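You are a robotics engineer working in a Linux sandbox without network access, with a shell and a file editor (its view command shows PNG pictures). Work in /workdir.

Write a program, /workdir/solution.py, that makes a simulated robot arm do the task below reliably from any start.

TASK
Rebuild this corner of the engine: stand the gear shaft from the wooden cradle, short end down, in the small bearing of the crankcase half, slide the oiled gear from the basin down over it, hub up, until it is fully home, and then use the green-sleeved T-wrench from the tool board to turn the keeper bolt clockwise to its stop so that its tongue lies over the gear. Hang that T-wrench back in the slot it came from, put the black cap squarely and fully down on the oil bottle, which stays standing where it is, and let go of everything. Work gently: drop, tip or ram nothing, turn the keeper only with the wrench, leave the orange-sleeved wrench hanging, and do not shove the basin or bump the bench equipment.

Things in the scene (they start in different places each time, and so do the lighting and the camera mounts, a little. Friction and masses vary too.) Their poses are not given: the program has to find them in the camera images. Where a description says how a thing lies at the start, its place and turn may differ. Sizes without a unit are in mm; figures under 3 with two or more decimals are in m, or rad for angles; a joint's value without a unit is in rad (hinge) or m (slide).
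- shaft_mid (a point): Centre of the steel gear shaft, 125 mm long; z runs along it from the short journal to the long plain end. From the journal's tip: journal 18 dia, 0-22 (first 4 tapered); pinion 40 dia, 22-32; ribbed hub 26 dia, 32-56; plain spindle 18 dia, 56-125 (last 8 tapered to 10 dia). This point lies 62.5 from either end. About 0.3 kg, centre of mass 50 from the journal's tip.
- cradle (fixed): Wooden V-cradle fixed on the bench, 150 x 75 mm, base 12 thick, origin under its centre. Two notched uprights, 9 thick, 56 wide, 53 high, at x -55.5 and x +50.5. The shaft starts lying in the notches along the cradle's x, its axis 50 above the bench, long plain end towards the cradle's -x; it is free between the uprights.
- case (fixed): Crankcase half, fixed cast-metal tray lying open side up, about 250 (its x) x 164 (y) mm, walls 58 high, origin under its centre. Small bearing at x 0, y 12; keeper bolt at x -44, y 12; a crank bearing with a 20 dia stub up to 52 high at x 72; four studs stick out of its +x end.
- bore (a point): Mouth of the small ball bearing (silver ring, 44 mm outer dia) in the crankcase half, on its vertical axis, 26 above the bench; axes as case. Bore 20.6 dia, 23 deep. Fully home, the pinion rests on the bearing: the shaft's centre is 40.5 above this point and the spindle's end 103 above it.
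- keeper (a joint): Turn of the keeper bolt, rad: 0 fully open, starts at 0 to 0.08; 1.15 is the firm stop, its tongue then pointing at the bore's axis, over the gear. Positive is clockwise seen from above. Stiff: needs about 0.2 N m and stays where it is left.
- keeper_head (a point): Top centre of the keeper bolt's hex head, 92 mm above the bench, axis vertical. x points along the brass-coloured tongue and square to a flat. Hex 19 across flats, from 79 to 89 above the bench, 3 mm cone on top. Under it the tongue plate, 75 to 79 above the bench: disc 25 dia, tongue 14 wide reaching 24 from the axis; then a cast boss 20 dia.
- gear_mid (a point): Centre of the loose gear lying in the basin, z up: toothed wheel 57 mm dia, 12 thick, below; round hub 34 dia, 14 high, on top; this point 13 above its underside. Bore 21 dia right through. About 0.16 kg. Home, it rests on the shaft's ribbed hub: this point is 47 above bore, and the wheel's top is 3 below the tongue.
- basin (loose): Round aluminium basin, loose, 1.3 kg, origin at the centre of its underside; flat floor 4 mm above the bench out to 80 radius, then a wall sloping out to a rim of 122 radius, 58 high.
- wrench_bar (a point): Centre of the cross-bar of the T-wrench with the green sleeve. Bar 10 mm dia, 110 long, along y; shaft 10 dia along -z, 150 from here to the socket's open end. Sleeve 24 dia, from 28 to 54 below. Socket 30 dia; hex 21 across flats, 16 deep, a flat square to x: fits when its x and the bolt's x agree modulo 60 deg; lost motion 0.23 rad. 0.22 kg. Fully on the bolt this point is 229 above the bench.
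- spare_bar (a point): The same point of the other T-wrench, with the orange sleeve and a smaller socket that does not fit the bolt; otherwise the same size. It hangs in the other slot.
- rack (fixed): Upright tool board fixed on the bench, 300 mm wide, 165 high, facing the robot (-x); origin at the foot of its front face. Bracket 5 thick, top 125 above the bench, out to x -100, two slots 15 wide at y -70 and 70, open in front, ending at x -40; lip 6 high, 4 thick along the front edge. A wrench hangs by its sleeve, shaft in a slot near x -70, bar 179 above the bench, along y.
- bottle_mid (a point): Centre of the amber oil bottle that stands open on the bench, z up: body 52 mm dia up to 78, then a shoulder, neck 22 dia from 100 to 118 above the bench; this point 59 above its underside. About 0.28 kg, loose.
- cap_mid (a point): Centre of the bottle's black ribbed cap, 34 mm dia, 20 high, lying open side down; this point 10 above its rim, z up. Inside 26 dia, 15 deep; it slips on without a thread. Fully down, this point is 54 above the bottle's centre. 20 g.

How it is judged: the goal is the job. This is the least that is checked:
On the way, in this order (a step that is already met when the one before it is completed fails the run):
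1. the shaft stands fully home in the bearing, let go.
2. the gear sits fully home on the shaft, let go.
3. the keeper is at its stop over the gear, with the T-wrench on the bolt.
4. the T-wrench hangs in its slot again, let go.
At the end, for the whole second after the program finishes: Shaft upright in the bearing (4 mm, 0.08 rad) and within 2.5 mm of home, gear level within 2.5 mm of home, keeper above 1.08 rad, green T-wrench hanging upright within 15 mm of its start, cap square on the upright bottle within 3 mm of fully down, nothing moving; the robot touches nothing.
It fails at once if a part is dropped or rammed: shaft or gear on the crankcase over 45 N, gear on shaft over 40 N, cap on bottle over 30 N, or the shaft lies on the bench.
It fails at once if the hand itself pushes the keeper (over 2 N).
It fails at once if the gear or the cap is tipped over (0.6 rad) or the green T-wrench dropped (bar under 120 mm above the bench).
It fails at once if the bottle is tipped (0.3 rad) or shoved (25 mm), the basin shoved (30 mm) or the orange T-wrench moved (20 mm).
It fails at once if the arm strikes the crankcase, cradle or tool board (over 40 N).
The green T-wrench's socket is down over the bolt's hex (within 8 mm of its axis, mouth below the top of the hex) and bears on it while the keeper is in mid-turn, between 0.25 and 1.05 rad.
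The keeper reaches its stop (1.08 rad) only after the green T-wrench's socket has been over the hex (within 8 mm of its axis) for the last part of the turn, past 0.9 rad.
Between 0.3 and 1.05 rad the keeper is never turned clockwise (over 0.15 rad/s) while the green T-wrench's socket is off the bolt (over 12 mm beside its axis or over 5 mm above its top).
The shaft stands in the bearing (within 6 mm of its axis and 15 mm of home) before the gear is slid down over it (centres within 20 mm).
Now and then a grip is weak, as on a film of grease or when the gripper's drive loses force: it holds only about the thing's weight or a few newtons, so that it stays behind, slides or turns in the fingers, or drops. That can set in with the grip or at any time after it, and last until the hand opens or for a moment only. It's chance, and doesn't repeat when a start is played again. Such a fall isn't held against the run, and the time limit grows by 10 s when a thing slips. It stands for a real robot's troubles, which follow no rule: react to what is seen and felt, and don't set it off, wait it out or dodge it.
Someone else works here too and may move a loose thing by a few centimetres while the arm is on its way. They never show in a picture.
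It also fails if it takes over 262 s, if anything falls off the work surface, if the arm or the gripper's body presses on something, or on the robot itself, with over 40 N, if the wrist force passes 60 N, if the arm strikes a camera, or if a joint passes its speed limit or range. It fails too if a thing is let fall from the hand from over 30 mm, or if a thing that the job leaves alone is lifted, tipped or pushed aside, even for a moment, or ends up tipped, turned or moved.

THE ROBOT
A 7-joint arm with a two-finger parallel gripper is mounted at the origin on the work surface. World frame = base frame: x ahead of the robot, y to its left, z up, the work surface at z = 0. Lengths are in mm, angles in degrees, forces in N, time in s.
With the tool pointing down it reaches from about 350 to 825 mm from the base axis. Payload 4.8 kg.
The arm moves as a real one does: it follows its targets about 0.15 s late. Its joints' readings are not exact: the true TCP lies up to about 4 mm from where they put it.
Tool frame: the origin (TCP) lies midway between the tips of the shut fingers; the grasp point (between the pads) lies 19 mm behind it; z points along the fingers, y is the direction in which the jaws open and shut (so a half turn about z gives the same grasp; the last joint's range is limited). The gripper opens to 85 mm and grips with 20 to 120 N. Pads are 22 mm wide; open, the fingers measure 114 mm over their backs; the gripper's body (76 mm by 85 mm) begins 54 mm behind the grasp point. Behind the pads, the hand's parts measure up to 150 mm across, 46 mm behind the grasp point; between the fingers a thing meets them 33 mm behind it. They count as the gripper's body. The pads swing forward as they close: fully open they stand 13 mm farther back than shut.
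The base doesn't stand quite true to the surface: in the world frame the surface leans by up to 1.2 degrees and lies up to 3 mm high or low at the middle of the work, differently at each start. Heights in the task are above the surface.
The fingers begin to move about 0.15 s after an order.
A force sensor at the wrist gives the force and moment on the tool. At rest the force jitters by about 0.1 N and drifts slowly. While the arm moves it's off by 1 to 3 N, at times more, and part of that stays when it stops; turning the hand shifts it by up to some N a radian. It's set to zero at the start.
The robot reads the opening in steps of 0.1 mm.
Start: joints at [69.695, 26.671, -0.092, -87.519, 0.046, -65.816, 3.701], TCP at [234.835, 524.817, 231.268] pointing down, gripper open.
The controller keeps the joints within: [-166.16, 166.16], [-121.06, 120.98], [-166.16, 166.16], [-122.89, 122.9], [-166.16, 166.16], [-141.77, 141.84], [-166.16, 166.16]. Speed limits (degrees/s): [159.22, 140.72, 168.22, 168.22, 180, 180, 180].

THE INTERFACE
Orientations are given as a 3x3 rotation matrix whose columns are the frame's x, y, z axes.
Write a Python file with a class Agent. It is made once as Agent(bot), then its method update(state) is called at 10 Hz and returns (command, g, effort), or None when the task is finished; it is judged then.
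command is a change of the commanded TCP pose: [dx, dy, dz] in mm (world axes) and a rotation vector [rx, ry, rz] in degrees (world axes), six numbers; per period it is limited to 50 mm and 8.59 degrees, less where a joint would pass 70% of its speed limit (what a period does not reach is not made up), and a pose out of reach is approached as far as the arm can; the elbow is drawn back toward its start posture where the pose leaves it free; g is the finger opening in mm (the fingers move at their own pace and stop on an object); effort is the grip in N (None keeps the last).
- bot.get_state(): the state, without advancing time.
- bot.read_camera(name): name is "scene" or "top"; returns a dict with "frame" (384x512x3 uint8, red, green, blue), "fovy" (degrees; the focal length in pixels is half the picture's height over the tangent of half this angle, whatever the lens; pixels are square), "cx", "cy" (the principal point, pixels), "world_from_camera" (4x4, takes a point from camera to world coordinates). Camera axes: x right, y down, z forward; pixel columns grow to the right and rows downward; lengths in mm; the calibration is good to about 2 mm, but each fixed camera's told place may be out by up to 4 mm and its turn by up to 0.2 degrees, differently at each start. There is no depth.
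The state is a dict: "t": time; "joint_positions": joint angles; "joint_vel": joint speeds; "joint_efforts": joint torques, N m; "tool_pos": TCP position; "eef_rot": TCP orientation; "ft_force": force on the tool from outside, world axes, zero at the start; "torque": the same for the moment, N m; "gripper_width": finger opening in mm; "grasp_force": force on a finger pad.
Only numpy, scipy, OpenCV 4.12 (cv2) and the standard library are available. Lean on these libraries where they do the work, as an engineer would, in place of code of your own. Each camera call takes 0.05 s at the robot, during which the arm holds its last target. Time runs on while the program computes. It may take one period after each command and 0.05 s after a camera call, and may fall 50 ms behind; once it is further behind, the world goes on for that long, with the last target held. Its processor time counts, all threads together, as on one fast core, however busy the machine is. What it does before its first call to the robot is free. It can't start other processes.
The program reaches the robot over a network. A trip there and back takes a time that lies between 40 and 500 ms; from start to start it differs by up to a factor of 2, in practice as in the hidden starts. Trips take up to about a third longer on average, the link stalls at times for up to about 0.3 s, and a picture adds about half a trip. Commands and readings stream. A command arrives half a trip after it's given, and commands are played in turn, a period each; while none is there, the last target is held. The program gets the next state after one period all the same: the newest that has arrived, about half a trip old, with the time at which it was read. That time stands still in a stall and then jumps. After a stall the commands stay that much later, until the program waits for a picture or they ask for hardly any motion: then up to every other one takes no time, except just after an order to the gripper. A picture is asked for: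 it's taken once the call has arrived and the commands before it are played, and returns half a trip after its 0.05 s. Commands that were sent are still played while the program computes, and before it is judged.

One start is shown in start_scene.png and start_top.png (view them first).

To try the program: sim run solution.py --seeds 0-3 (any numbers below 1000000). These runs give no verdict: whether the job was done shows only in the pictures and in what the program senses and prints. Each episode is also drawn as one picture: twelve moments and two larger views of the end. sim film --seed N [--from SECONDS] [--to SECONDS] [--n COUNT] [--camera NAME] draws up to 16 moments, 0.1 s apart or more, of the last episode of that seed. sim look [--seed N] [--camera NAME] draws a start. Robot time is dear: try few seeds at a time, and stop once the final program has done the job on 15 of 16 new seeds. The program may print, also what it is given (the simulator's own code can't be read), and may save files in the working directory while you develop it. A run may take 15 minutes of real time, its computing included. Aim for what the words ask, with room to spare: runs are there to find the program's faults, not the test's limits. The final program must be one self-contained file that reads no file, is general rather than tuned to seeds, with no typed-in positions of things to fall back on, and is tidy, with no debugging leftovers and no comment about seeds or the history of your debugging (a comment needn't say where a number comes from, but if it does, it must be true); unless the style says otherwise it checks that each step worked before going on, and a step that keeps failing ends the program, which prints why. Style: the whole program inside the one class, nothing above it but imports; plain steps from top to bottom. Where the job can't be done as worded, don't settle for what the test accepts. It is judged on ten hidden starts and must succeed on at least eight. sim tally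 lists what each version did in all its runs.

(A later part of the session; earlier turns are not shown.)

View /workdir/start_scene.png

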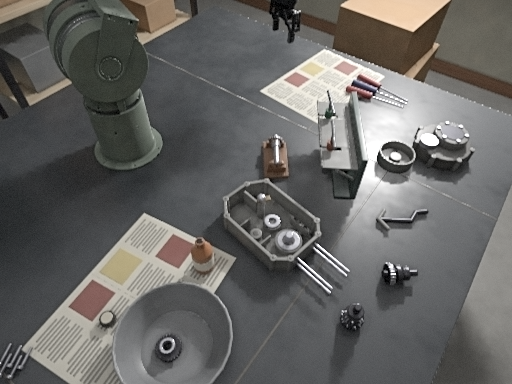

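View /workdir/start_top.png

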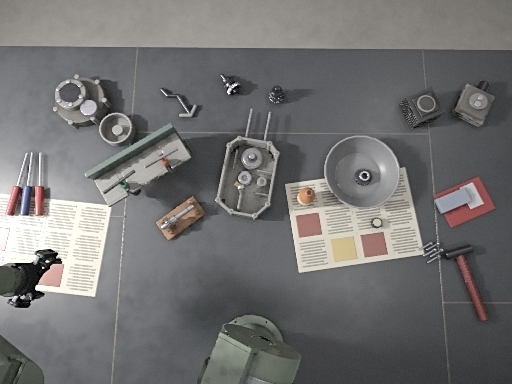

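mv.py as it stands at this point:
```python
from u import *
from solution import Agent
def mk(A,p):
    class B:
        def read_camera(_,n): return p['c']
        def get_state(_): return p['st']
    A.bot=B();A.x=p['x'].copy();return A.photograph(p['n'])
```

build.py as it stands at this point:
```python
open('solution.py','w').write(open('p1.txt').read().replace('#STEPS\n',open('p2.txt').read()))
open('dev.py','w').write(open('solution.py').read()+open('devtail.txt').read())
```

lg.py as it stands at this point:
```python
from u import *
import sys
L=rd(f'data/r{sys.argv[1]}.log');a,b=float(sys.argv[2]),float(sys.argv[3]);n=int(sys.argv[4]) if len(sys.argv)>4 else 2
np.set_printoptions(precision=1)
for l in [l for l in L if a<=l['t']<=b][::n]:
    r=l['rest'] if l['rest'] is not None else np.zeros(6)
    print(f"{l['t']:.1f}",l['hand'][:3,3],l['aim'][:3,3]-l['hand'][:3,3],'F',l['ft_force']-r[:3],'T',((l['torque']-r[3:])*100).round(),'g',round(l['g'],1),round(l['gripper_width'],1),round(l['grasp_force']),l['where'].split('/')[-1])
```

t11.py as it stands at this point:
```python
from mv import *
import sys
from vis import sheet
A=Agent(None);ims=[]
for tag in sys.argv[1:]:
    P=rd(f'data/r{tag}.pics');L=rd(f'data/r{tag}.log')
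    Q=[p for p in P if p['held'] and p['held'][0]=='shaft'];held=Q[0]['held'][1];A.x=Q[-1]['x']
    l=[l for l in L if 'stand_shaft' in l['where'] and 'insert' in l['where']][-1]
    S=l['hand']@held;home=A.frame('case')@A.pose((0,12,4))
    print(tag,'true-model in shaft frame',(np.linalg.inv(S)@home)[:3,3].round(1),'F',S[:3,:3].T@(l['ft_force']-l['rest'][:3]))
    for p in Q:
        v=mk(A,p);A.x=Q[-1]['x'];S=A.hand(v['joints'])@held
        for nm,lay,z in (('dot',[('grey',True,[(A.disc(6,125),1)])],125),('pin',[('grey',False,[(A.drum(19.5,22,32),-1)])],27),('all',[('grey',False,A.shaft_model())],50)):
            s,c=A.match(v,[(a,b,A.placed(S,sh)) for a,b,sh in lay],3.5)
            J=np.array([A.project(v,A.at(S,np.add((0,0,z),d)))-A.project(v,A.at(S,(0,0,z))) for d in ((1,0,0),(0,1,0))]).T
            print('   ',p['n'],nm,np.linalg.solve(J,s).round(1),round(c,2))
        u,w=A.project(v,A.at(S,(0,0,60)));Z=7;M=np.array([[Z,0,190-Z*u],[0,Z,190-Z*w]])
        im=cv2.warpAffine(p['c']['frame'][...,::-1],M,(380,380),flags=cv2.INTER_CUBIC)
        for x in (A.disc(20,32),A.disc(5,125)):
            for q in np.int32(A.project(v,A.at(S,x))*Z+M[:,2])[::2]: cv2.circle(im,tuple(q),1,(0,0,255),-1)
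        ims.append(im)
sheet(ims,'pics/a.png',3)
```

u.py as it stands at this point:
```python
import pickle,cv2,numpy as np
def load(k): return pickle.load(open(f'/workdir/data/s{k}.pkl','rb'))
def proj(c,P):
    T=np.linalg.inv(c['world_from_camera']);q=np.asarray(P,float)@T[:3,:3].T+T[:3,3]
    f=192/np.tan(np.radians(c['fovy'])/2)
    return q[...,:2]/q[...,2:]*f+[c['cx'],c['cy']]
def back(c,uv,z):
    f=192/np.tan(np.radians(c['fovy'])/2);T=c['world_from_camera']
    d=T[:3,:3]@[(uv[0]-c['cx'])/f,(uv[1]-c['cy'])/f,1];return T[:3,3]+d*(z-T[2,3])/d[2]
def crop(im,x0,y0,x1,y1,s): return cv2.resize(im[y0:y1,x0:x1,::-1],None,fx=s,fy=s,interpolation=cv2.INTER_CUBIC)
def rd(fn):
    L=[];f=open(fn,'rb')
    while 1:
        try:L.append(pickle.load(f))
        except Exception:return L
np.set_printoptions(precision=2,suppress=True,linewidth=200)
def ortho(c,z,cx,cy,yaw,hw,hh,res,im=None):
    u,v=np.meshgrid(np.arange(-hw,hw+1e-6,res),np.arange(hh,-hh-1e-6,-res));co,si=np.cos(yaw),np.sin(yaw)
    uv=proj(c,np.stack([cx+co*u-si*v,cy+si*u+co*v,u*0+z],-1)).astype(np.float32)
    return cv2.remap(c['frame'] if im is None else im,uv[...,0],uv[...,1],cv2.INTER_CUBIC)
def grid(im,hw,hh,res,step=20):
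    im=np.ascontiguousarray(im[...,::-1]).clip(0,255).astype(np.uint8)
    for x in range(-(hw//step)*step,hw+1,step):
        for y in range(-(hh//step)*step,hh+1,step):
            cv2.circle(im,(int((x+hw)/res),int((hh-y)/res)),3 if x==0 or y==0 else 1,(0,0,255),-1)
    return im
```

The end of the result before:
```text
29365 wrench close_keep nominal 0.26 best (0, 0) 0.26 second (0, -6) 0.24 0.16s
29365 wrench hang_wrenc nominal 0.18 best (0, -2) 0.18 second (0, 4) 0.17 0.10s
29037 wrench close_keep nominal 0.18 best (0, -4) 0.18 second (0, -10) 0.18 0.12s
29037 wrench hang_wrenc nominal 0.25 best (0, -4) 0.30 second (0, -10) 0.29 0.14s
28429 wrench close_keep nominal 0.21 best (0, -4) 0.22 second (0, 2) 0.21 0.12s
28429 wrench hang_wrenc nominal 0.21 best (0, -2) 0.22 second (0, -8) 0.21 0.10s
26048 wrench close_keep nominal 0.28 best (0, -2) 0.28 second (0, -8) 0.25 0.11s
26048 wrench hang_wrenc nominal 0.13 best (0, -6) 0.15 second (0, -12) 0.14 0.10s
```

```bash
cd /workdir && cat > t17.py <<'E'
from mv import *
A=Agent(None)
for mode in range(4):
  print('mode',mode)
  for tag in (29365,29037,28429,26048):
    P=rd(f'data/r{tag}.pics')
    for p in [p for p in P if p['held'] and p['held'][0]=='wrench' and 'work' not in p['where']][:2]:
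        v=mk(A,p);A.x=P[-1]['x'];H=A.hand(v['joints'])@p['held'][1]
        so=A.solid('wrench');bar=[(A.at(A.pose((0,0,179),'y',90),A.drum(5,a,b)),1) for a,b in ((-55,-16),(16,55))]
        g=A.model('wrench')
        lay=[g,[('grey',False,bar)],[('grey',False,bar),g[0]],[('grey',False,bar),('grey',False,so[:2]),g[0]]][mode]
        print(tag,np.array([A.match(v,[(a,b,A.placed(H@A.pose((0,0,d)),sh)) for a,b,sh in lay],0.5,zoom=2)[1] for d in range(-12,22,3)]))
E
python3 t17.py
```

```text
mode 0
29365 [0.13 0.14 0.16 0.21 0.26 0.26 0.24 0.18 0.15 0.15 0.12 0.06]
29365 [0.12 0.14 0.17 0.22 0.24 0.23 0.21 0.18 0.14 0.1  0.05 0.02]
29037 [0.   0.06 0.08 0.11 0.18 0.18 0.18 0.18 0.17 0.13 0.06 0.05]
29037 [0.02 0.07 0.08 0.12 0.2  0.21 0.2  0.18 0.16 0.11 0.06 0.03]
28429 [0.12 0.14 0.18 0.21 0.22 0.22 0.23 0.22 0.17 0.1  0.1  0.09]
28429 [0.14 0.19 0.21 0.23 0.29 0.3  0.3  0.24 0.17 0.15 0.13 0.06]
26048 [0.16 0.18 0.18 0.26 0.29 0.28 0.25 0.25 0.22 0.14 0.12 0.08]
26048 [0.16 0.18 0.19 0.24 0.28 0.28 0.26 0.27 0.23 0.14 0.11 0.09]
mode 1
29365 [0.21 0.19 0.14 0.24 0.35 0.35 0.28 0.18 0.08 0.12 0.11 0.04]
29365 [0.22 0.17 0.14 0.2  0.29 0.29 0.22 0.15 0.1  0.06 0.05 0.02]
29037 [0.2  0.2  0.2  0.28 0.29 0.39 0.4  0.37 0.19 0.19 0.13 0.01]
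29037 [0.15 0.15 0.14 0.24 0.24 0.29 0.31 0.29 0.2  0.21 0.18 0.04]
28429 [0.21 0.21 0.18 0.12 0.18 0.2  0.21 0.17 0.1  0.06 0.04 0.04]
28429 [0.21 0.2  0.16 0.19 0.3  0.3  0.27 0.18 0.08 0.1  0.1  0.08]
26048 [0.33 0.33 0.3  0.33 0.35 0.42 0.42 0.27 0.23 0.21 0.08 0.08]
26048 [0.28 0.26 0.24 0.26 0.3  0.4  0.4  0.3  0.22 0.22 0.11 0.1 ]
mode 2
29365 [0.16 0.16 0.15 0.23 0.28 0.28 0.24 0.19 0.12 0.1  0.1  0.06]
29365 [0.16 0.15 0.15 0.2  0.25 0.25 0.21 0.17 0.13 0.1  0.07 0.05]
29037 [0.11 0.12 0.11 0.15 0.16 0.21 0.23 0.23 0.14 0.14 0.1  0.03]
29037 [0.1  0.1  0.11 0.17 0.17 0.21 0.22 0.22 0.15 0.15 0.12 0.04]
28429 [0.17 0.18 0.17 0.17 0.21 0.23 0.23 0.21 0.16 0.11 0.08 0.07]
28429 [0.18 0.18 0.17 0.22 0.28 0.28 0.27 0.22 0.15 0.12 0.12 0.09]
26048 [0.22 0.22 0.23 0.25 0.27 0.31 0.31 0.24 0.2  0.18 0.09 0.08]
26048 [0.19 0.18 0.18 0.2  0.24 0.3  0.29 0.25 0.19 0.18 0.11 0.09]
mode 3
29365 [0.17 0.17 0.19 0.24 0.29 0.28 0.26 0.22 0.15 0.13 0.12 0.07]
29365 [0.18 0.19 0.21 0.24 0.28 0.28 0.26 0.22 0.2  0.16 0.13 0.1 ]
29037 [0.11 0.12 0.13 0.15 0.16 0.2  0.21 0.21 0.15 0.14 0.1  0.04]
29037 [0.13 0.12 0.13 0.17 0.18 0.21 0.23 0.23 0.18 0.17 0.15 0.08]
28429 [0.19 0.2  0.21 0.21 0.23 0.24 0.24 0.24 0.2  0.15 0.13 0.12]
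28429 [0.18 0.2  0.19 0.24 0.28 0.28 0.27 0.24 0.19 0.16 0.16 0.14]
26048 [0.22 0.22 0.25 0.26 0.27 0.31 0.31 0.26 0.23 0.2  0.14 0.12]
26048 [0.19 0.19 0.2  0.21 0.23 0.29 0.28 0.26 0.21 0.19 0.13 0.12]
```

```bash
cd /workdir && sed -i 's/^VERB = 0/VERB = 1/' devtail.txt && python3 build.py && sim run dev.py --seeds 0,14,20,21 | grep -v drawn > o2.txt; grep -v '   hand\|   see.*True' o2.txt
```

```text
seed 0: ran (163.91 s, 2.35 s of it while the program computed)
  peaks (forces smoothed over 0.04 s; joint_speed as a share of its limit): {'wrist_N': 35.56, 'joint_speed': 0.45}
  printed:
    tag 29037
       lead t=5 [ 0.3  1.2 -0.1] [ 0.12 -0.09 -0.04]
       lead t=8 [ 0.  -0.9 -0.5] [-0.07 -0.03 -0.04]
       lead t=12 [-0.1 -0.4 -0.5] [-0.07 -0.07 -0.01]
     grip shaft t=13 16.95 31 [ 63.2  -0.1 -36.9] [-4.2 -7.6  3.3]
       lead t=20 [-0.7 -0.9 -0.9] [-0.1   0.02 -0.06]
       lead t=22 [0.9 0.5 0.1] [-0.02 -0.13  0.08]
     insert shaft 10s [-1.4  1.8  1.5] [8.9 4.1 4.7]
       lead t=34 [-0.2 -0.8 -1. ] [-0.16  0.02  0.01]
      shows shaft True [([-0.0, 0.6], 0.37), ([0.5, -0.0], 0.51)]
       lead t=39 [-3.1  0.5 -2.2] [ 0.12  0.27 -0.06]
       lead t=41 [ 0.1 -0.7  0.3] [-0.01  0.   -0.01]
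       lead t=44 [ 0.3 -0.8  0.5] [-0.02 -0.02 -0.  ]
     grip gear t=45 31.95 22 [  0.1  -0.2 -16.6] [-0.1  0.  -1.9]
       lead t=51 [-0.7  0.8 -1. ] [0.21 0.13 0.02]
       lead t=52 [-0.3 -0.3 -0.3] [0.06 0.03 0.01]
     insert gear 13s [-0.2 -0.3  1.9] [0.  0.1 0.3]
       lead t=67 [ 0.  -0.3 -0.4] [0.07 0.03 0.  ]
      shows gear True [([0.1, -0.2], 0.59)]
       lead t=73 [-0.5 -0.3 -1.1] [-0.05  0.02 -0.  ]
       lead t=77 [ 0.  -0.1 -0.6] [-0.05 -0.06  0.  ]
     grip wrench t=79 9.449999999999998 20 [  -1.5    1.5 -158.5] [-0.1 -0.1 -2.3]
       lead t=85 [-0.3 -0.8 -0.9] [-0.1   0.11  0.02]
       lead t=87 [ 0.3 -0.2  1.6] [ 0.07 -0.18 -0.01]
     insert wrench 10s [ 1.2 -0.7 -2.4] [-1.5 -0.4 18.3]
       lead t=116 [-0.2 -0.4 -0.6] [ 0.07  0.04 -0.  ]
      keeper -2.634560626545695
       lead t=121 [-0.6 -0.4 -1.1] [-0.07  0.04 -0.01]
       lead t=134 [ 0.1 -0.6 -0.6] [-0.11 -0.07  0.03]
      shows wrench True [([0.7, -1.7], 0.29), ([-0.7, 0.1], 0.26)]
       lead t=139 [-1.6 -0.2 -2.4] [ 0.02  0.23 -0.03]
       lead t=141 [-0.5 -1.  -0.3] [-0.05  0.12  0.06]
       see cap scene [0.14 0.04] 0.36 False
       lead t=144 [ 0.3 -0.7  0.1] [-0.03 -0.01 -0.  ]
     grip cap t=145 32.7 20 [-0.8  0.2 -7. ] [ 0.  -0.3 -0.5]
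       lead t=150 [-1.2 -1.8 -0.6] [ 0.03  0.08 -0.18]
       lead t=151 [ 0.3 -0.9  1.2] [-0.08 -0.1   0.06]
       lead t=152 [ 0.1 -0.5  0.7] [-0.01 -0.06  0.  ]
     insert cap 9s [-0.6 -0.1  0.9] [-0.  -0.2  0.2]
       lead t=163 [-0.  -0.1 -0.6] [0.02 0.07 0.05]
      shows cap True [([0.3, 0.8], 0.76)]
    Job done at 163 s
seed 14: ran (158.69 s, 2.14 s of it while the program computed)
  peaks (forces smoothed over 0.04 s; joint_speed as a share of its limit): {'wrist_N': 31.63, 'joint_speed': 0.67}
  printed:
    tag 29365
       lead t=4 [-0.3  0.4 -0.6] [ 0.06 -0.03 -0.07]
       lead t=7 [-0.6 -1.3 -0.3] [-0.01  0.01  0.03]
       lead t=11 [-0.  -0.6 -0.6] [-0.09 -0.1   0.01]
     grip shaft t=12 16.95 31 [ 68.8   0.8 -28.7] [-6.5 -5.7  4.2]
       lead t=19 [ 0.2 -0.5 -0.3] [-0.1  -0.08  0.  ]
       lead t=21 [ 0.2 -1.5  1. ] [-0.21 -0.15 -0.04]
     insert shaft 10s [-0.2  0.2  1.1] [-0.1 -0.1 -0.3]
       lead t=33 [-0.2 -0.3 -0.8] [-0.05 -0.02 -0.  ]
      shows shaft True [([0.4, 0.5], 0.65), ([-0.5, -0.5], 0.42)]
       lead t=38 [-2.1 -0.  -1.1] [ 0.04  0.13 -0.09]
       lead t=39 [ 0.  -0.6  0.1] [-0.02  0.04 -0.02]
       lead t=42 [ 0.3 -0.8  0.7] [-0.05 -0.01 -0.01]
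     grip gear t=43 33.3 20 [ -0.2  -0.2 -16.8] [-0.  -0.1 -1.4]
       lead t=48 [ 0.2  0.2 -1.8] [0.04 0.17 0.16]
       lead t=49 [ 0.5 -0.5  0. ] [ 0.01 -0.02 -0.  ]
     insert gear 13s [-0.5 -0.1  1.9] [-0.5 -1.5  0.6]
       lead t=64 [-0.1 -0.3 -0.8] [0.04 0.09 0.  ]
      shows gear True [([0.2, 0.2], 0.63)]
       lead t=68 [-0.6 -0.2 -1.5] [-0.02  0.07 -0.04]
       lead t=73 [ 0.4 -0.1 -0.4] [-0.05 -0.08 -0.01]
     grip wrench t=74 9.299999999999999 20 [  -1.2    0.6 -158.5] [ 0.1 -0.  -2.2]
       lead t=81 [ 0.2 -0.5  1.1] [-0.05 -0.17 -0.02]
       lead t=83 [ 0.1 -1.3  1. ] [-0.19 -0.11  0.01]
     insert wrench 10s [ 0.4 -0.5 -2.4] [-1.1 -1.1 15.6]
       lead t=112 [-0.3 -0.8 -0.6] [ 0.05  0.06 -0.05]
      keeper -4.508232471674399
       lead t=118 [ 2.4  0.7 -0. ] [ 0.03 -0.19 -0.02]
       lead t=130 [ 0.  -0.5 -0.2] [-0.08 -0.08 -0.01]
      shows wrench True [([0.2, -0.9], 0.28), ([0.1, 1.5], 0.27)]
       lead t=134 [-3.4  1.2 -2. ] [ 0.18  0.33 -0.08]
       lead t=136 [-0.4 -1.5  0.2] [-0.1   0.11  0.11]
       lead t=139 [ 0.3 -0.7  0.1] [-0.03 -0.   -0.01]
     grip cap t=140 32.55 20 [-0.6  0.2 -7. ] [-0.1  0.1 -0.2]
       lead t=145 [-1.6 -2.   0.3] [-0.   -0.   -0.23]
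       lead t=146 [ 0.3 -1.2  1.4] [-0.13 -0.09  0.03]
       lead t=147 [ 0.5 -0.7  1.1] [-0.06 -0.1   0.  ]
     insert cap 9s [-0.5  0.1  1. ] [ 0.5 -0.5  0.3]
       lead t=157 [ 0.1 -0.3 -0.4] [0.02 0.04 0.01]
      shows cap True [([0.5, 0.2], 0.76)]
    Job done at 157 s
seed 20: ran (167.62 s, 2.67 s of it while the program computed)
  peaks (forces smoothed over 0.04 s; joint_speed as a share of its limit): {'wrist_N': 33.94, 'joint_speed': 0.69}; upsets: ['cap was moved 26 mm at 41.8 s']
  printed:
    tag 29107
       lead t=5 [-0.1  0.5 -0.5] [ 0.05 -0.05 -0.05]
       lead t=8 [0. 0. 0.] [-0.  0.  0.]
       lead t=12 [0.4 0.5 0.9] [-0.18 -0.18  0.08]
     grip shaft t=13 16.8 30 [ 63.5  -0.4 -36.6] [-5.8 -1.6  2.6]
       lead t=20 [0.2 0.5 0.9] [-0.2   0.14 -0.01]
       lead t=22 [0.  0.4 0.3] [-0.25  0.22  0.03]
     insert shaft 15s [ 1.9 -0.4  1.7] [-1.4  4.1  7.8]
       lead t=40 [0.4 0.2 0.7] [-0.24  0.15  0.  ]
      shows shaft True [([-0.3, 0.2], 0.65), ([0.4, 0.6], 0.47)]
       lead t=44 [-2.3  1.4  0.4] [0.22 0.24 0.12]
       see basin scene [ 0.13 -0.98] 0.3 False
       see bottle scene [ 1.38 -1.68] 0.08 False
       lead t=46 [0.8 0.3 2.3] [ 0.09 -0.02  0.16]
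       lead t=49 [0.7 0.3 2. ] [ 0.1  -0.    0.16]
     grip gear t=50 33.74999999999999 21 [  0.3  -0.1 -14.4] [ 0.2  0.3 -2.1]
       lead t=56 [-0.6  0.7  1.1] [0.22 0.19 0.13]
       lead t=57 [0.2 0.7 1.3] [0.17 0.02 0.16]
     insert gear 13s [-0.  -0.1  0.7] [ 0.2 -1.5  1. ]
       lead t=72 [ 0.5 -0.2  0.9] [0.14 0.06 0.09]
      shows gear True [([-0.3, -0.3], 0.55)]
       lead t=77 [-0.   0.9  0.4] [-0.13  0.13  0.16]
       lead t=82 [0.7 0.9 1. ] [-0.14  0.03  0.16]
     grip wrench t=83 9.449999999999998 19 [  -0.9    0.9 -156.7] [ 0.3 -0.1 -2.2]
       lead t=89 [-2.6 -0.7 -2.2] [-0.12  0.51  0.15]
       lead t=91 [0.7 0.7 2.7] [ 0.1  -0.03  0.16]
     insert wrench 9s [ 0.8 -1.  -1. ] [-1.9  0.4 20.4]
       lead t=119 [0.3 0.6 0.8] [ 0.18 -0.03  0.16]
      keeper -5.247216621760609
       lead t=125 [0.  0.5 0.2] [-0.2   0.11  0.18]
       lead t=137 [0.9 0.2 1. ] [-0.24 -0.03  0.17]
      shows wrench True [([0.5, -1.2], 0.43), ([-1.4, -0.2], 0.28)]
       lead t=142 [-2.   0.9 -1.2] [0.2  0.2  0.08]
    The cap has moved
       lead t=143 [0.9 0.4 2.5] [ 0.08 -0.1   0.09]
       lead t=145 [ 0.5 -0.6  2.1] [-0.02  0.04  0.3 ]
       lead t=148 [0.7 0.4 1.5] [0.12 0.01 0.16]
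     grip cap t=149 32.99999999999999 20 [-0.3  0.3 -5.1] [ 0.  -0.2 -0.5]
       lead t=154 [-0.1  0.8 -0. ] [0.19 0.16 0.14]
       lead t=155 [0.4 0.7 1.6] [ 0.17 -0.02  0.16]
       lead t=157 [1.  0.5 2. ] [ 0.15 -0.07  0.16]
     insert cap 8s [-0.  -0.3 -0.4] [0.1 0.1 0. ]
       lead t=166 [0.5 0.7 1.1] [0.17 0.03 0.18]
      shows cap True [([0.3, -0.4], 0.87)]
    Job done at 166 s
seed 21: ran (42.51 s, 2.37 s of it while the program computed)
  peaks (forces smoothed over 0.04 s; joint_speed as a share of its limit): {'wrist_N': 36.62, 'joint_speed': 0.58}
  printed:
    tag 32819
       lead t=5 [ 0.1  1.1 -0.2] [ 0.13 -0.06 -0.06]
       lead t=8 [-0.8 -2.6 -1.5] [-0.26  0.09  0.  ]
       lead t=12 [-0.1 -1.2 -0.6] [-0.11 -0.08 -0.02]
     grip shaft t=13 16.95 32 [ 62.3  -1.2 -36. ] [ -9.1 -13.3  20.7]
       lead t=20 [-0.4 -0.4 -0.9] [-0.1   0.02  0.  ]
       lead t=22 [ 0.1 -0.1  0.1] [-0.01 -0.09 -0.01]
    Stopped at 41 s: the shaft does not go into its place
4 run
```

```bash
cd /workdir && sed -n '/seed 21/,$p' o2.txt | grep 'hand\|see'; python3 lg.py 32819 11 15 2;  python3 lg.py 32819 21 42 2; python3 t11.py 32819 29107; python3 - <<'E'
from u import *
for t in (29365,29107,32819):
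    L=rd(f'data/r{t}.log');lim=np.array([159.22,140.72,168.22,168.22,180,180,180])
    l=max(L,key=lambda l:np.abs(l['joint_vel']/lim).max());print(l['t'],l['joint_vel'].round(),l['joint_positions'].round(),l['where'])
E
```

View /workdir/pics/a.png

```text
seed 21: ran (42.51 s, 2.37 s of it while the program computed)
       hand top t=0 [-2.48  0.57] 0.69 True
       hand scene t=5 [-0.01  0.2 ] 0.83 True
       hand top t=5 [-0.15 -0.19] 0.81 True
       hand scene t=8 [-1.21  0.3 ] 0.36 False
       hand scene t=20 [-0.54  0.11] 0.7 True
       hand top t=20 [-0.38  0.33] 0.51 True
11.0 [495.4 152.3  44.5] [-0.9  2.4 -3.1] F [-0.2 -0.1  0.1] T [ 0. -0.  0.] g 32 31.9 0 pause:462
11.2 [494.8 153.5  42.6] [-0.3  1.2 -1.2] F [ 0.  -0.1 -0.1] T [-0. -1.  1.] g 32 31.9 0 pause:462
11.4 [494.5 154.9  41.7] [-0.1 -0.5 -0.6] F [-0.1  0.1  0. ] T [ 1. -1.  0.] g 23 31.9 0 pause:462
11.9 [494.5 155.6  41.7] [-0.  -1.2 -0.6] F [ 0.  -0.2  0.2] T [-1. -1. -0.] g 23 31.9 0 pause:462
12.1 [494.5 155.6  41.7] [ 0.2 -1.8  0.2] F [-0.2 -0.2  0.1] T [ 1. -1. -1.] g 0 23.1 0 move:499
12.3 [494.6 156.3  41.8] [ 0.1 -2.5  0.1] F [ 0.1 -0.1 -0.2] T [ 1. -2. -0.] g 0 22.9 0 pause:462
12.5 [493.  155.2  41.3] [ 1.7 -1.5  2.1] F [ -9.1 -13.7  20.4] T [ 34. 214. 169.] g 0 16.9 32 move:499
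13.0 [493.  155.2  41.3] [ 1.8 -1.4 10.3] F [ -9.1 -13.4  20.5] T [ 37. 215. 168.] g 0 16.9 32 move:499
13.2 [493.  155.2  41.4] [ 1.8 -1.3 15.5] F [-10.8 -11.6  14.3] T [ -9. 211. 179.] g 0 16.9 31 move:499
13.4 [493.3 155.8  46.5] [ 1.5 -2.  10.3] F [-1.4 -0.2 -2.5] T [-31.   8.  25.] g 0 16.9 28 pause:462
13.6 [495.  154.9  56.4] [-0.1 -1.1  0.4] F [-0.3 -0.2 -2.3] T [-32. -14.  -0.] g 0 16.8 33 pause:462
13.8 [495.1 154.2  58.2] [-0.3 -0.4 -1.3] F [-0.1 -0.1 -3. ] T [-34. -15.   1.] g 0 16.8 33 pause:462
14.0 [494.9 154.1  58.3] [ 0.5 -1.9  0.7] F [-0.1 -0.2 -2.7] T [-33. -15.   1.] g 0 16.8 33 move:499
14.2 [494.9 154.1  58.3] [  4.7 -12.5  14.6] F [-0.1 -0.1 -2.7] T [-33. -15.   0.] g 0 16.8 33 move:499
14.4 [492.9 153.6  59.4] [ 12.5 -27.3  33.6] F [-0.6  0.1 -3.2] T [-34. -16.   1.] g 0 16.8 33 move:499
14.6 [495.3 145.7  69. ] [ 15.4 -33.2  42.1] F [-0.4 -0.  -3.3] T [-37. -16.   1.] g 0 16.8 33 move:499
14.8 [505.2 129.4  92. ] [  7.9 -22.7  26.8] F [-0.8 -0.1 -2.8] T [-34. -15.  -0.] g 0 16.8 33 move:499
21.0 [531.8 -46.  109.4] [ 0.4 -0.2 -4.2] F [-0.1  0.6  0.2] T [ 2.  0. -1.] g 0 16.8 33 pause:462
21.2 [532.  -46.3 105.5] [ 0.3 -0.  -0.3] F [0.2 0.1 0.3] T [ 0. -0.  0.] g 0 16.8 33 pause:462
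21.7 [531.6 -46.5 104.9] [ 0.6  0.2 -1.2] F [-0.   0.2  0.1] T [-1. -0. -2.] g 0 16.8 33 move:499
21.9 [531.6 -46.6 104.9] [ 0.7  0.3 -1.9] F [0.1 0.1 0.1] T [-2.  1. -1.] g 0 16.8 33 feel:543
22.1 [531.7 -46.2 104.6] [ 0.5 -0.1 -2.1] F [-0.3 -0.4  0.4] T [-4.  1. -2.] g 0 16.8 33 feel:543
22.3 [532.3 -46.1 103.9] [-0.  -0.2 -2. ] F [ 0.1  0.1 -0.2] T [-1. -1. -0.] g 0 16.8 33 feel:543
22.5 [532.3 -45.9 103.5] [-0.1 -0.4 -2.1] F [-0.   0.1 -0. ] T [-1.  0. -1.] g 0 16.8 33 feel:543
22.7 [532.8 -45.8 103.5] [-0.5 -0.5 -2.5] F [-0.1  0.1  0. ] T [-0. -0. -2.] g 0 16.8 33 feel:543
22.9 [532.8 -45.6 103.1] [-0.6 -0.7 -2.6] F [-0.1  0.1 -0.1] T [-1. -0. -1.] g 0 16.8 33 feel:543
23.1 [533.1 -45.5 102.8] [-0.9 -0.8 -2.7] F [0.4 0.2 0.2] T [-1.  0. -0.] g 0 16.8 33 feel:543
23.3 [532.8 -45.9 101.4] [-0.6 -0.4 -1.8] F [-0.   0.1 -0.1] T [-1. -0. -1.] g 0 16.8 33 feel:543
23.5 [532.7 -45.9 100.7] [-0.5 -0.4 -1.6] F [0.1 0.2 0.1] T [-0.  0. -0.] g 0 16.8 33 feel:543
23.7 [533.1 -45.7 100.5] [-0.9 -0.6 -1.9] F [0.  0.2 0.1] T [-1. -1.  0.] g 0 16.8 33 feel:543
23.9 [533.2 -45.7 100.2] [-1.  -0.6 -2.1] F [0.2 0.4 0.1] T [-1. -2. -1.] g 0 16.8 33 feel:543
24.1 [531.9 -46.5  99.2] [ 0.3  0.1 -1.6] F [ 0.   0.1 -0.1] T [-1. -0. -2.] g 0 16.8 33 feel:543
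24.3 [531.9 -46.3  98.6] [ 0.3  0.  -1.5] F [-0.   0.4  0.1] T [-0. -1. -1.] g 0 16.8 33 feel:543
24.5 [532.3 -46.3  98.5] [-0.1  0.  -1.9] F [-0.2  0.3 -0.1] T [-0. -0. -1.] g 0 16.8 33 feel:543
24.7 [532.2 -46.4  97.9] [-0.   0.  -1.8] F [ 0.   0.2 -0.1] T [-1. -0. -1.] g 0 16.8 33 feel:543
24.9 [532.1 -46.3  97.3] [ 0.  -0.  -1.7] F [-0.2  0.4  0.1] T [-0. -1. -2.] g 0 16.8 33 feel:543
25.1 [532.1 -46.3  96.8] [ 0.  -0.1 -1.7] F [0.2 0.3 0.1] T [-0. -1. -1.] g 0 16.8 33 feel:543
25.3 [532.  -46.2  96.2] [ 0.1 -0.1 -1.6] F [-0.1  0.2 -0. ] T [-1.  0. -1.] g 0 16.8 33 feel:543
25.5 [532.4 -46.3  95.9] [-0.2 -0.  -1.7] F [0.  0.1 0.1] T [-1. -0.  0.] g 0 16.8 33 feel:543
25.7 [531.7 -46.7  95.4] [0.5 0.4 0.7] F [1.9 1.4 5. ] T [-57. -41.  31.] g 0 16.8 34 feel:535
25.9 [531.6 -46.8  95.3] [0.6 0.5 0.8] F [ 2.3  2.6 11.2] T [-133.  -53.   36.] g 0 16.8 34 pause:462
26.1 [531.8 -46.9  95.3] [0.4 0.6 0.8] F [1.  2.6 9.8] T [-108.  -29.   19.] g 0 16.8 34 pause:462
26.3 [531.8 -46.9  95.3] [0.4 0.6 0.8] F [1.  2.6 9.7] T [-108.  -30.   19.] g 0 16.8 34 pause:462
26.5 [531.8 -46.9  95.3] [0.4 0.6 1.4] F [1.1 2.6 9.7] T [-108.  -30.   19.] g 0 16.8 34 move:499
26.7 [531.8 -46.9  95.3] [0.4 0.6 3.3] F [1.1 2.7 9.9] T [-108.  -30.   19.] g 0 16.8 34 move:499
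26.9 [531.8 -46.9  95.3] [0.3 1.7 3.3] F [1.2 2.6 9.8] T [-108.  -28.   20.] g 0 16.8 34 move:499
27.1 [531.8 -46.9  95.3] [0.3 1.7 3.3] F [1.4 2.6 9.8] T [-106.  -37.   25.] g 0 16.8 34 pause:462
27.3 [531.8 -46.8  95.3] [0.3 1.6 3.3] F [ 1.6  2.6 12.9] T [-155.  -41.   27.] g 0 16.8 34 pause:462
27.5 [531.9 -46.5  95.3] [0.2 1.3 0.6] F [ 0.9  1.4 10.2] T [-136.  -29.   18.] g 0 16.8 34 pause:462
27.7 [531.9 -46.3  95.2] [0.2 1.1 0.7] F [ 1.1  1.  11.6] T [-165.  -30.   17.] g 0 16.8 34 pause:462
27.9 [531.9 -46.2  95.1] [0.2 0.9 0.8] F [ 1.2  1.1 15.1] T [-217.  -36.   20.] g 0 16.8 34 pause:462
28.1 [531.9 -46.1  95.1] [0.2 0.9 0.8] F [ 1.2  1.2 16. ] T [-229.  -37.   20.] g 0 16.8 34 pause:462
28.3 [531.8 -46.1  95.1] [0.2 0.9 2.7] F [ 1.2  1.2 16.4] T [-236.  -38.   21.] g 0 16.8 34 move:499
28.5 [531.8 -46.1  95. ] [0.2 1.4 3.3] F [ 1.3  1.2 16.7] T [-242.  -38.   21.] g 0 16.8 34 move:499
28.7 [531.8 -46.1  95.1] [0.2 2.  3.3] F [ 1.2  1.3 16.9] T [-241.  -38.   22.] g 0 16.8 34 pause:462
28.9 [531.6 -46.2  95.2] [0.5 2.1 3.2] F [ 2.6  1.  10.3] T [-148.  -59.   44.] g 0 16.8 34 pause:462
29.1 [531.3 -46.1  95.1] [0.7 1.9 0.7] F [ 4.7  0.8 12.6] T [-183.  -97.   74.] g 0 16.8 34 feel:535
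29.3 [531.3 -46.1  95.2] [0.7 1.9 0.7] F [ 4.7  0.8 12.3] T [-179.  -97.   73.] g 0 16.8 34 pause:462
29.5 [531.3 -46.   95.1] [0.7 1.9 0.7] F [ 4.7  0.9 14. ] T [-203.  -95.   72.] g 0 16.8 34 pause:462
29.7 [531.5 -45.7  95. ] [0.5 1.6 0.8] F [ 3.2  0.5 15.4] T [-234.  -73.   51.] g 0 16.8 34 pause:462
29.9 [531.5 -45.8  95.1] [0.5 1.7 1.4] F [ 3.3  0.5 15.4] T [-234.  -73.   51.] g 0 16.8 34 move:499
30.1 [531.5 -45.8  95. ] [0.6 1.6 3.3] F [ 3.3  0.7 15.3] T [-233.  -73.   52.] g 0 16.8 34 move:499
30.3 [531.5 -45.8  95. ] [0.6 1.7 3.3] F [ 3.4  0.6 15.4] T [-235.  -73.   51.] g 0 16.8 34 move:499
30.5 [531.5 -45.8  95.1] [0.5 1.7 3.3] F [ 3.3  0.5 15.3] T [-233.  -73.   53.] g 0 16.8 34 pause:462
30.7 [531.5 -45.8  95. ] [0.6 1.7 3.3] F [ 3.4  0.8 15.3] T [-234.  -73.   51.] g 0 16.8 34 pause:462
30.9 [531.5 -45.8  95.1] [0.5 1.7 0.7] F [ 3.3  0.6 15.2] T [-234.  -73.   51.] g 0 16.8 34 pause:462
31.1 [531.4 -45.8  95.1] [0.6 1.7 0.6] F [ 4.   0.5 12.7] T [-190.  -79.   59.] g 0 16.8 34 pause:462
31.3 [531.4 -45.9  95.1] [0.6 1.7 0.6] F [ 3.8  0.5 12.6] T [-190.  -80.   59.] g 0 16.8 34 pause:462
31.5 [531.4 -45.9  95.1] [0.6 1.7 0.6] F [ 3.5  0.4 12.5] T [-191.  -74.   55.] g 0 16.8 34 pause:462
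31.7 [531.4 -45.7  95. ] [0.6 1.6 2.6] F [ 4.   0.6 17.8] T [-269.  -87.   61.] g 0 16.8 34 move:499
31.9 [531.4 -45.7  95. ] [0.7 1.5 3.2] F [ 4.   0.5 17.6] T [-269.  -86.   62.] g 0 16.8 34 move:499
32.1 [531.4 -45.7  95. ] [0.7 1.6 3.2] F [ 3.9  0.6 17.8] T [-269.  -86.   61.] g 0 16.8 34 pause:462
32.3 [531.4 -45.7  95. ] [0.7 1.6 3.2] F [ 3.9  0.4 17.6] T [-268.  -86.   62.] g 0 16.8 34 pause:462
32.5 [531.4 -45.7  95. ] [0.6 1.5 0.7] F [ 3.8  0.6 17.7] T [-269.  -86.   61.] g 0 16.8 34 feel:535
32.7 [531.4 -45.7  95. ] [0.6 1.5 0.7] F [ 3.9  0.5 17.8] T [-269.  -87.   61.] g 0 16.8 34 pause:462
32.9 [531.4 -45.7  95. ] [0.6 1.5 0.7] F [ 3.9  0.6 17.7] T [-270.  -86.   61.] g 0 16.8 34 pause:462
33.1 [531.4 -45.7  95. ] [0.6 1.5 0.7] F [ 3.9  0.6 17.7] T [-270.  -87.   61.] g 0 16.8 34 pause:462
33.3 [531.4 -45.7  94.9] [0.6 1.5 1.4] F [ 3.9  0.7 17.9] T [-270.  -86.   61.] g 0 16.8 34 move:499
33.5 [531.4 -45.7  95. ] [0.6 1.5 3.2] F [ 3.9  0.7 17.8] T [-269.  -87.   61.] g 0 16.8 34 move:499
33.7 [531.4 -45.6  95. ] [0.7 1.5 3.2] F [ 3.9  0.6 17.7] T [-269.  -87.   60.] g 0 16.8 34 move:499
33.9 [531.4 -45.7  95. ] [0.7 1.6 3.2] F [ 3.9  0.6 17.7] T [-269.  -87.   61.] g 0 16.8 34 pause:462
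34.1 [531.4 -45.7  95. ] [0.7 1.5 3.2] F [ 4.   0.6 17.7] T [-269.  -86.   60.] g 0 16.8 34 pause:462
34.3 [531.4 -45.7  95. ] [0.6 1.5 0.7] F [ 4.   0.6 17.7] T [-269.  -87.   61.] g 0 16.8 34 pause:462
34.5 [531.4 -45.7  95. ] [0.6 1.5 0.7] F [ 3.8  0.6 17.6] T [-270.  -87.   62.] g 0 16.8 34 pause:462
34.7 [531.5 -45.7  95. ] [0.5 1.6 0.6] F [ 3.1  0.3 13.8] T [-217.  -67.   46.] g 0 16.8 34 pause:462
34.9 [531.6 -45.7  95.1] [0.4 1.6 0.6] F [ 2.8  0.4 13.2] T [-208.  -62.   42.] g 0 16.8 34 pause:462
35.1 [531.6 -45.7  95.1] [0.5 1.6 2.5] F [ 2.8  0.2 13.3] T [-208.  -61.   42.] g 0 16.8 34 move:499
35.3 [531.6 -45.7  95.1] [0.5 1.5 3.1] F [ 2.6  0.3 13.2] T [-208.  -61.   42.] g 0 16.8 34 move:499
35.5 [531.6 -45.7  95.1] [0.5 1.6 3.1] F [ 2.9  0.1 13.3] T [-208.  -61.   42.] g 0 16.8 34 pause:462
35.7 [531.6 -45.7  95.1] [0.5 1.6 3.1] F [ 2.8  0.  13.2] T [-208.  -60.   42.] g 0 16.8 34 pause:462
35.9 [531.6 -45.7  95.1] [0.4 1.5 0.7] F [ 2.8  0.2 13.3] T [-208.  -62.   43.] g 0 16.8 34 feel:535
36.1 [531.6 -45.7  95.1] [0.4 1.6 0.7] F [ 2.7  0.1 13.3] T [-208.  -61.   42.] g 0 16.8 34 pause:462
36.3 [531.6 -45.7  95.1] [0.4 1.6 0.7] F [ 2.8  0.2 13.3] T [-208.  -62.   43.] g 0 16.8 34 pause:462
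36.5 [531.6 -45.5  94.9] [0.5 1.4 0.8] F [ 3.1  0.3 18.5] T [-288.  -70.   47.] g 0 16.8 34 pause:462
36.7 [531.6 -45.5  94.9] [0.4 1.3 1.5] F [ 3.1  0.5 18.6] T [-288.  -71.   45.] g 0 16.8 34 move:499
36.9 [531.6 -45.5  94.9] [0.5 1.4 3.4] F [ 3.   0.4 18.5] T [-287.  -70.   48.] g 0 16.8 34 move:499
37.1 [531.6 -45.5  94.9] [0.5 2.5 3.4] F [ 3.1  0.4 18.7] T [-288.  -70.   46.] g 0 16.8 34 move:499
37.3 [531.5 -45.6  95. ] [0.6 2.5 3.3] F [ 3.7 -0.1 13.6] T [-217.  -81.   57.] g 0 16.8 34 pause:462
37.5 [531.2 -45.6  95.1] [0.8 2.6 3.2] F [ 5.1  0.1 12.4] T [-194. -107.   82.] g 0 16.8 34 pause:462
37.7 [531.1 -45.5  95.1] [1.  2.5 0.7] F [ 5.9  0.1 13.1] T [-205. -121.   93.] g 0 16.8 34 pause:462
37.9 [531.1 -45.5  95.1] [0.9 2.5 0.7] F [ 6.  -0.1 12.9] T [-204. -121.   94.] g 0 16.8 34 pause:462
38.1 [531.1 -45.5  95.1] [1.  2.5 0.7] F [ 5.7 -0.1 12.8] T [-205. -115.   88.] g 0 16.8 34 pause:462
38.3 [531.1 -45.5  95.1] [1.  2.5 0.7] F [ 5.8  0.  12.8] T [-206. -115.   88.] g 0 16.8 34 pause:462
38.5 [531.1 -45.5  95.1] [1.  2.5 2.5] F [ 5.6  0.  13. ] T [-204. -115.   88.] g 0 16.8 34 move:499
38.7 [531.1 -45.5  95.1] [1.  2.5 3.2] F [ 5.7  0.  12.9] T [-206. -114.   88.] g 0 16.8 34 move:499
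38.9 [531.1 -45.5  95.1] [1.  2.5 3.2] F [ 5.7 -0.  13.1] T [-204. -116.   89.] g 0 16.8 34 pause:462
39.1 [531.1 -45.5  95.1] [1.  2.5 3.2] F [ 5.8 -0.1 13. ] T [-206. -115.   88.] g 0 16.8 34 pause:462
39.3 [531.1 -45.5  95.1] [0.9 2.4 0.7] F [ 5.6  0.2 13. ] T [-205. -116.   88.] g 0 16.8 34 feel:535
39.5 [531.1 -45.5  95.1] [1.  2.5 0.7] F [ 5.8  0.  12.9] T [-205. -115.   88.] g 0 16.8 34 pause:462
39.7 [531.1 -45.5  95.1] [1.  2.5 0.7] F [ 5.8 -0.  13.1] T [-205. -116.   88.] g 0 16.8 34 pause:462
39.9 [531.1 -45.5  95.1] [0.9 2.5 0.7] F [ 5.7 -0.  12.9] T [-206. -116.   88.] g 0 16.8 34 pause:462
40.1 [531.1 -45.5  95. ] [1.  2.5 1.4] F [ 5.7 -0.1 13. ] T [-205. -115.   88.] g 0 16.8 34 move:499
40.3 [531.1 -45.5  95. ] [1.  2.5 3.2] F [ 5.7 -0.  12.8] T [-205. -115.   89.] g 0 16.8 34 move:499
40.5 [531.1 -45.5  95.1] [1.  2.5 3.2] F [ 5.7 -0.  13. ] T [-206. -115.   87.] g 0 16.8 34 move:499
40.7 [531.1 -45.5  95.1] [1.  2.4 3.2] F [ 5.8 -0.1 13. ] T [-205. -116.   89.] g 0 16.8 34 pause:462
40.9 [531.1 -45.5  95.1] [1.  2.5 3.2] F [ 5.8  0.  13.2] T [-207. -115.   88.] g 0 16.8 34 pause:462
32819 true-model in shaft frame [ -0.8  -1.2 -17.8] F [-0.54 -5.52 13.25]
    scene dot [1.3 1.9] 0.86
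    scene pin [-4.   2.3] 0.25
    scene all [-0.3  2.7] 0.31
    top dot [ 1.  -0.1] 0.85
    top pin [-7.3 -1.2] 0.23
    top all [0.5 2.1] 0.24
    scene dot [2.2 1.4] 0.92
    scene pin [-11.6  -2.2] 0.23
    scene all [0.2 2.1] 0.36
29107 true-model in shaft frame [-1.8  0.3 -1.7] F [ 4.55 -1.65  6.75]
    scene dot [-4.  -0.8] 0.91
    scene pin [2.7 0.9] 0.39
    scene all [-1.4  0.7] 0.48
    top dot [ 0.1 -0. ] 0.81
    top pin [ 1.3 12.3] 0.23
    top all [-4.3  0.7] 0.18
    scene dot [-2.6 -1.9] 0.85
    scene pin [-5.7  0.3] 0.34
    scene all [-3.1  0.3] 0.51
5.975 [ -79.    2.   39.   -6.   82.   11. -120.] [  27.   20.    4. -112.   13.  -36. -111.] stand_shaft:122/travel:518/move:499
6.6833 [ -81.    4.   38.   -5.   80.    4. -124.] [  23.   19.    5. -113.   17.  -37. -119.] stand_shaft:122/travel:518/move:499
6.4 [ -78.    2.   19.    0.   64.    1. -103.] [  32.   21.   -4. -107.    2.  -49.  -96.] stand_shaft:122/travel:518/move:499
```

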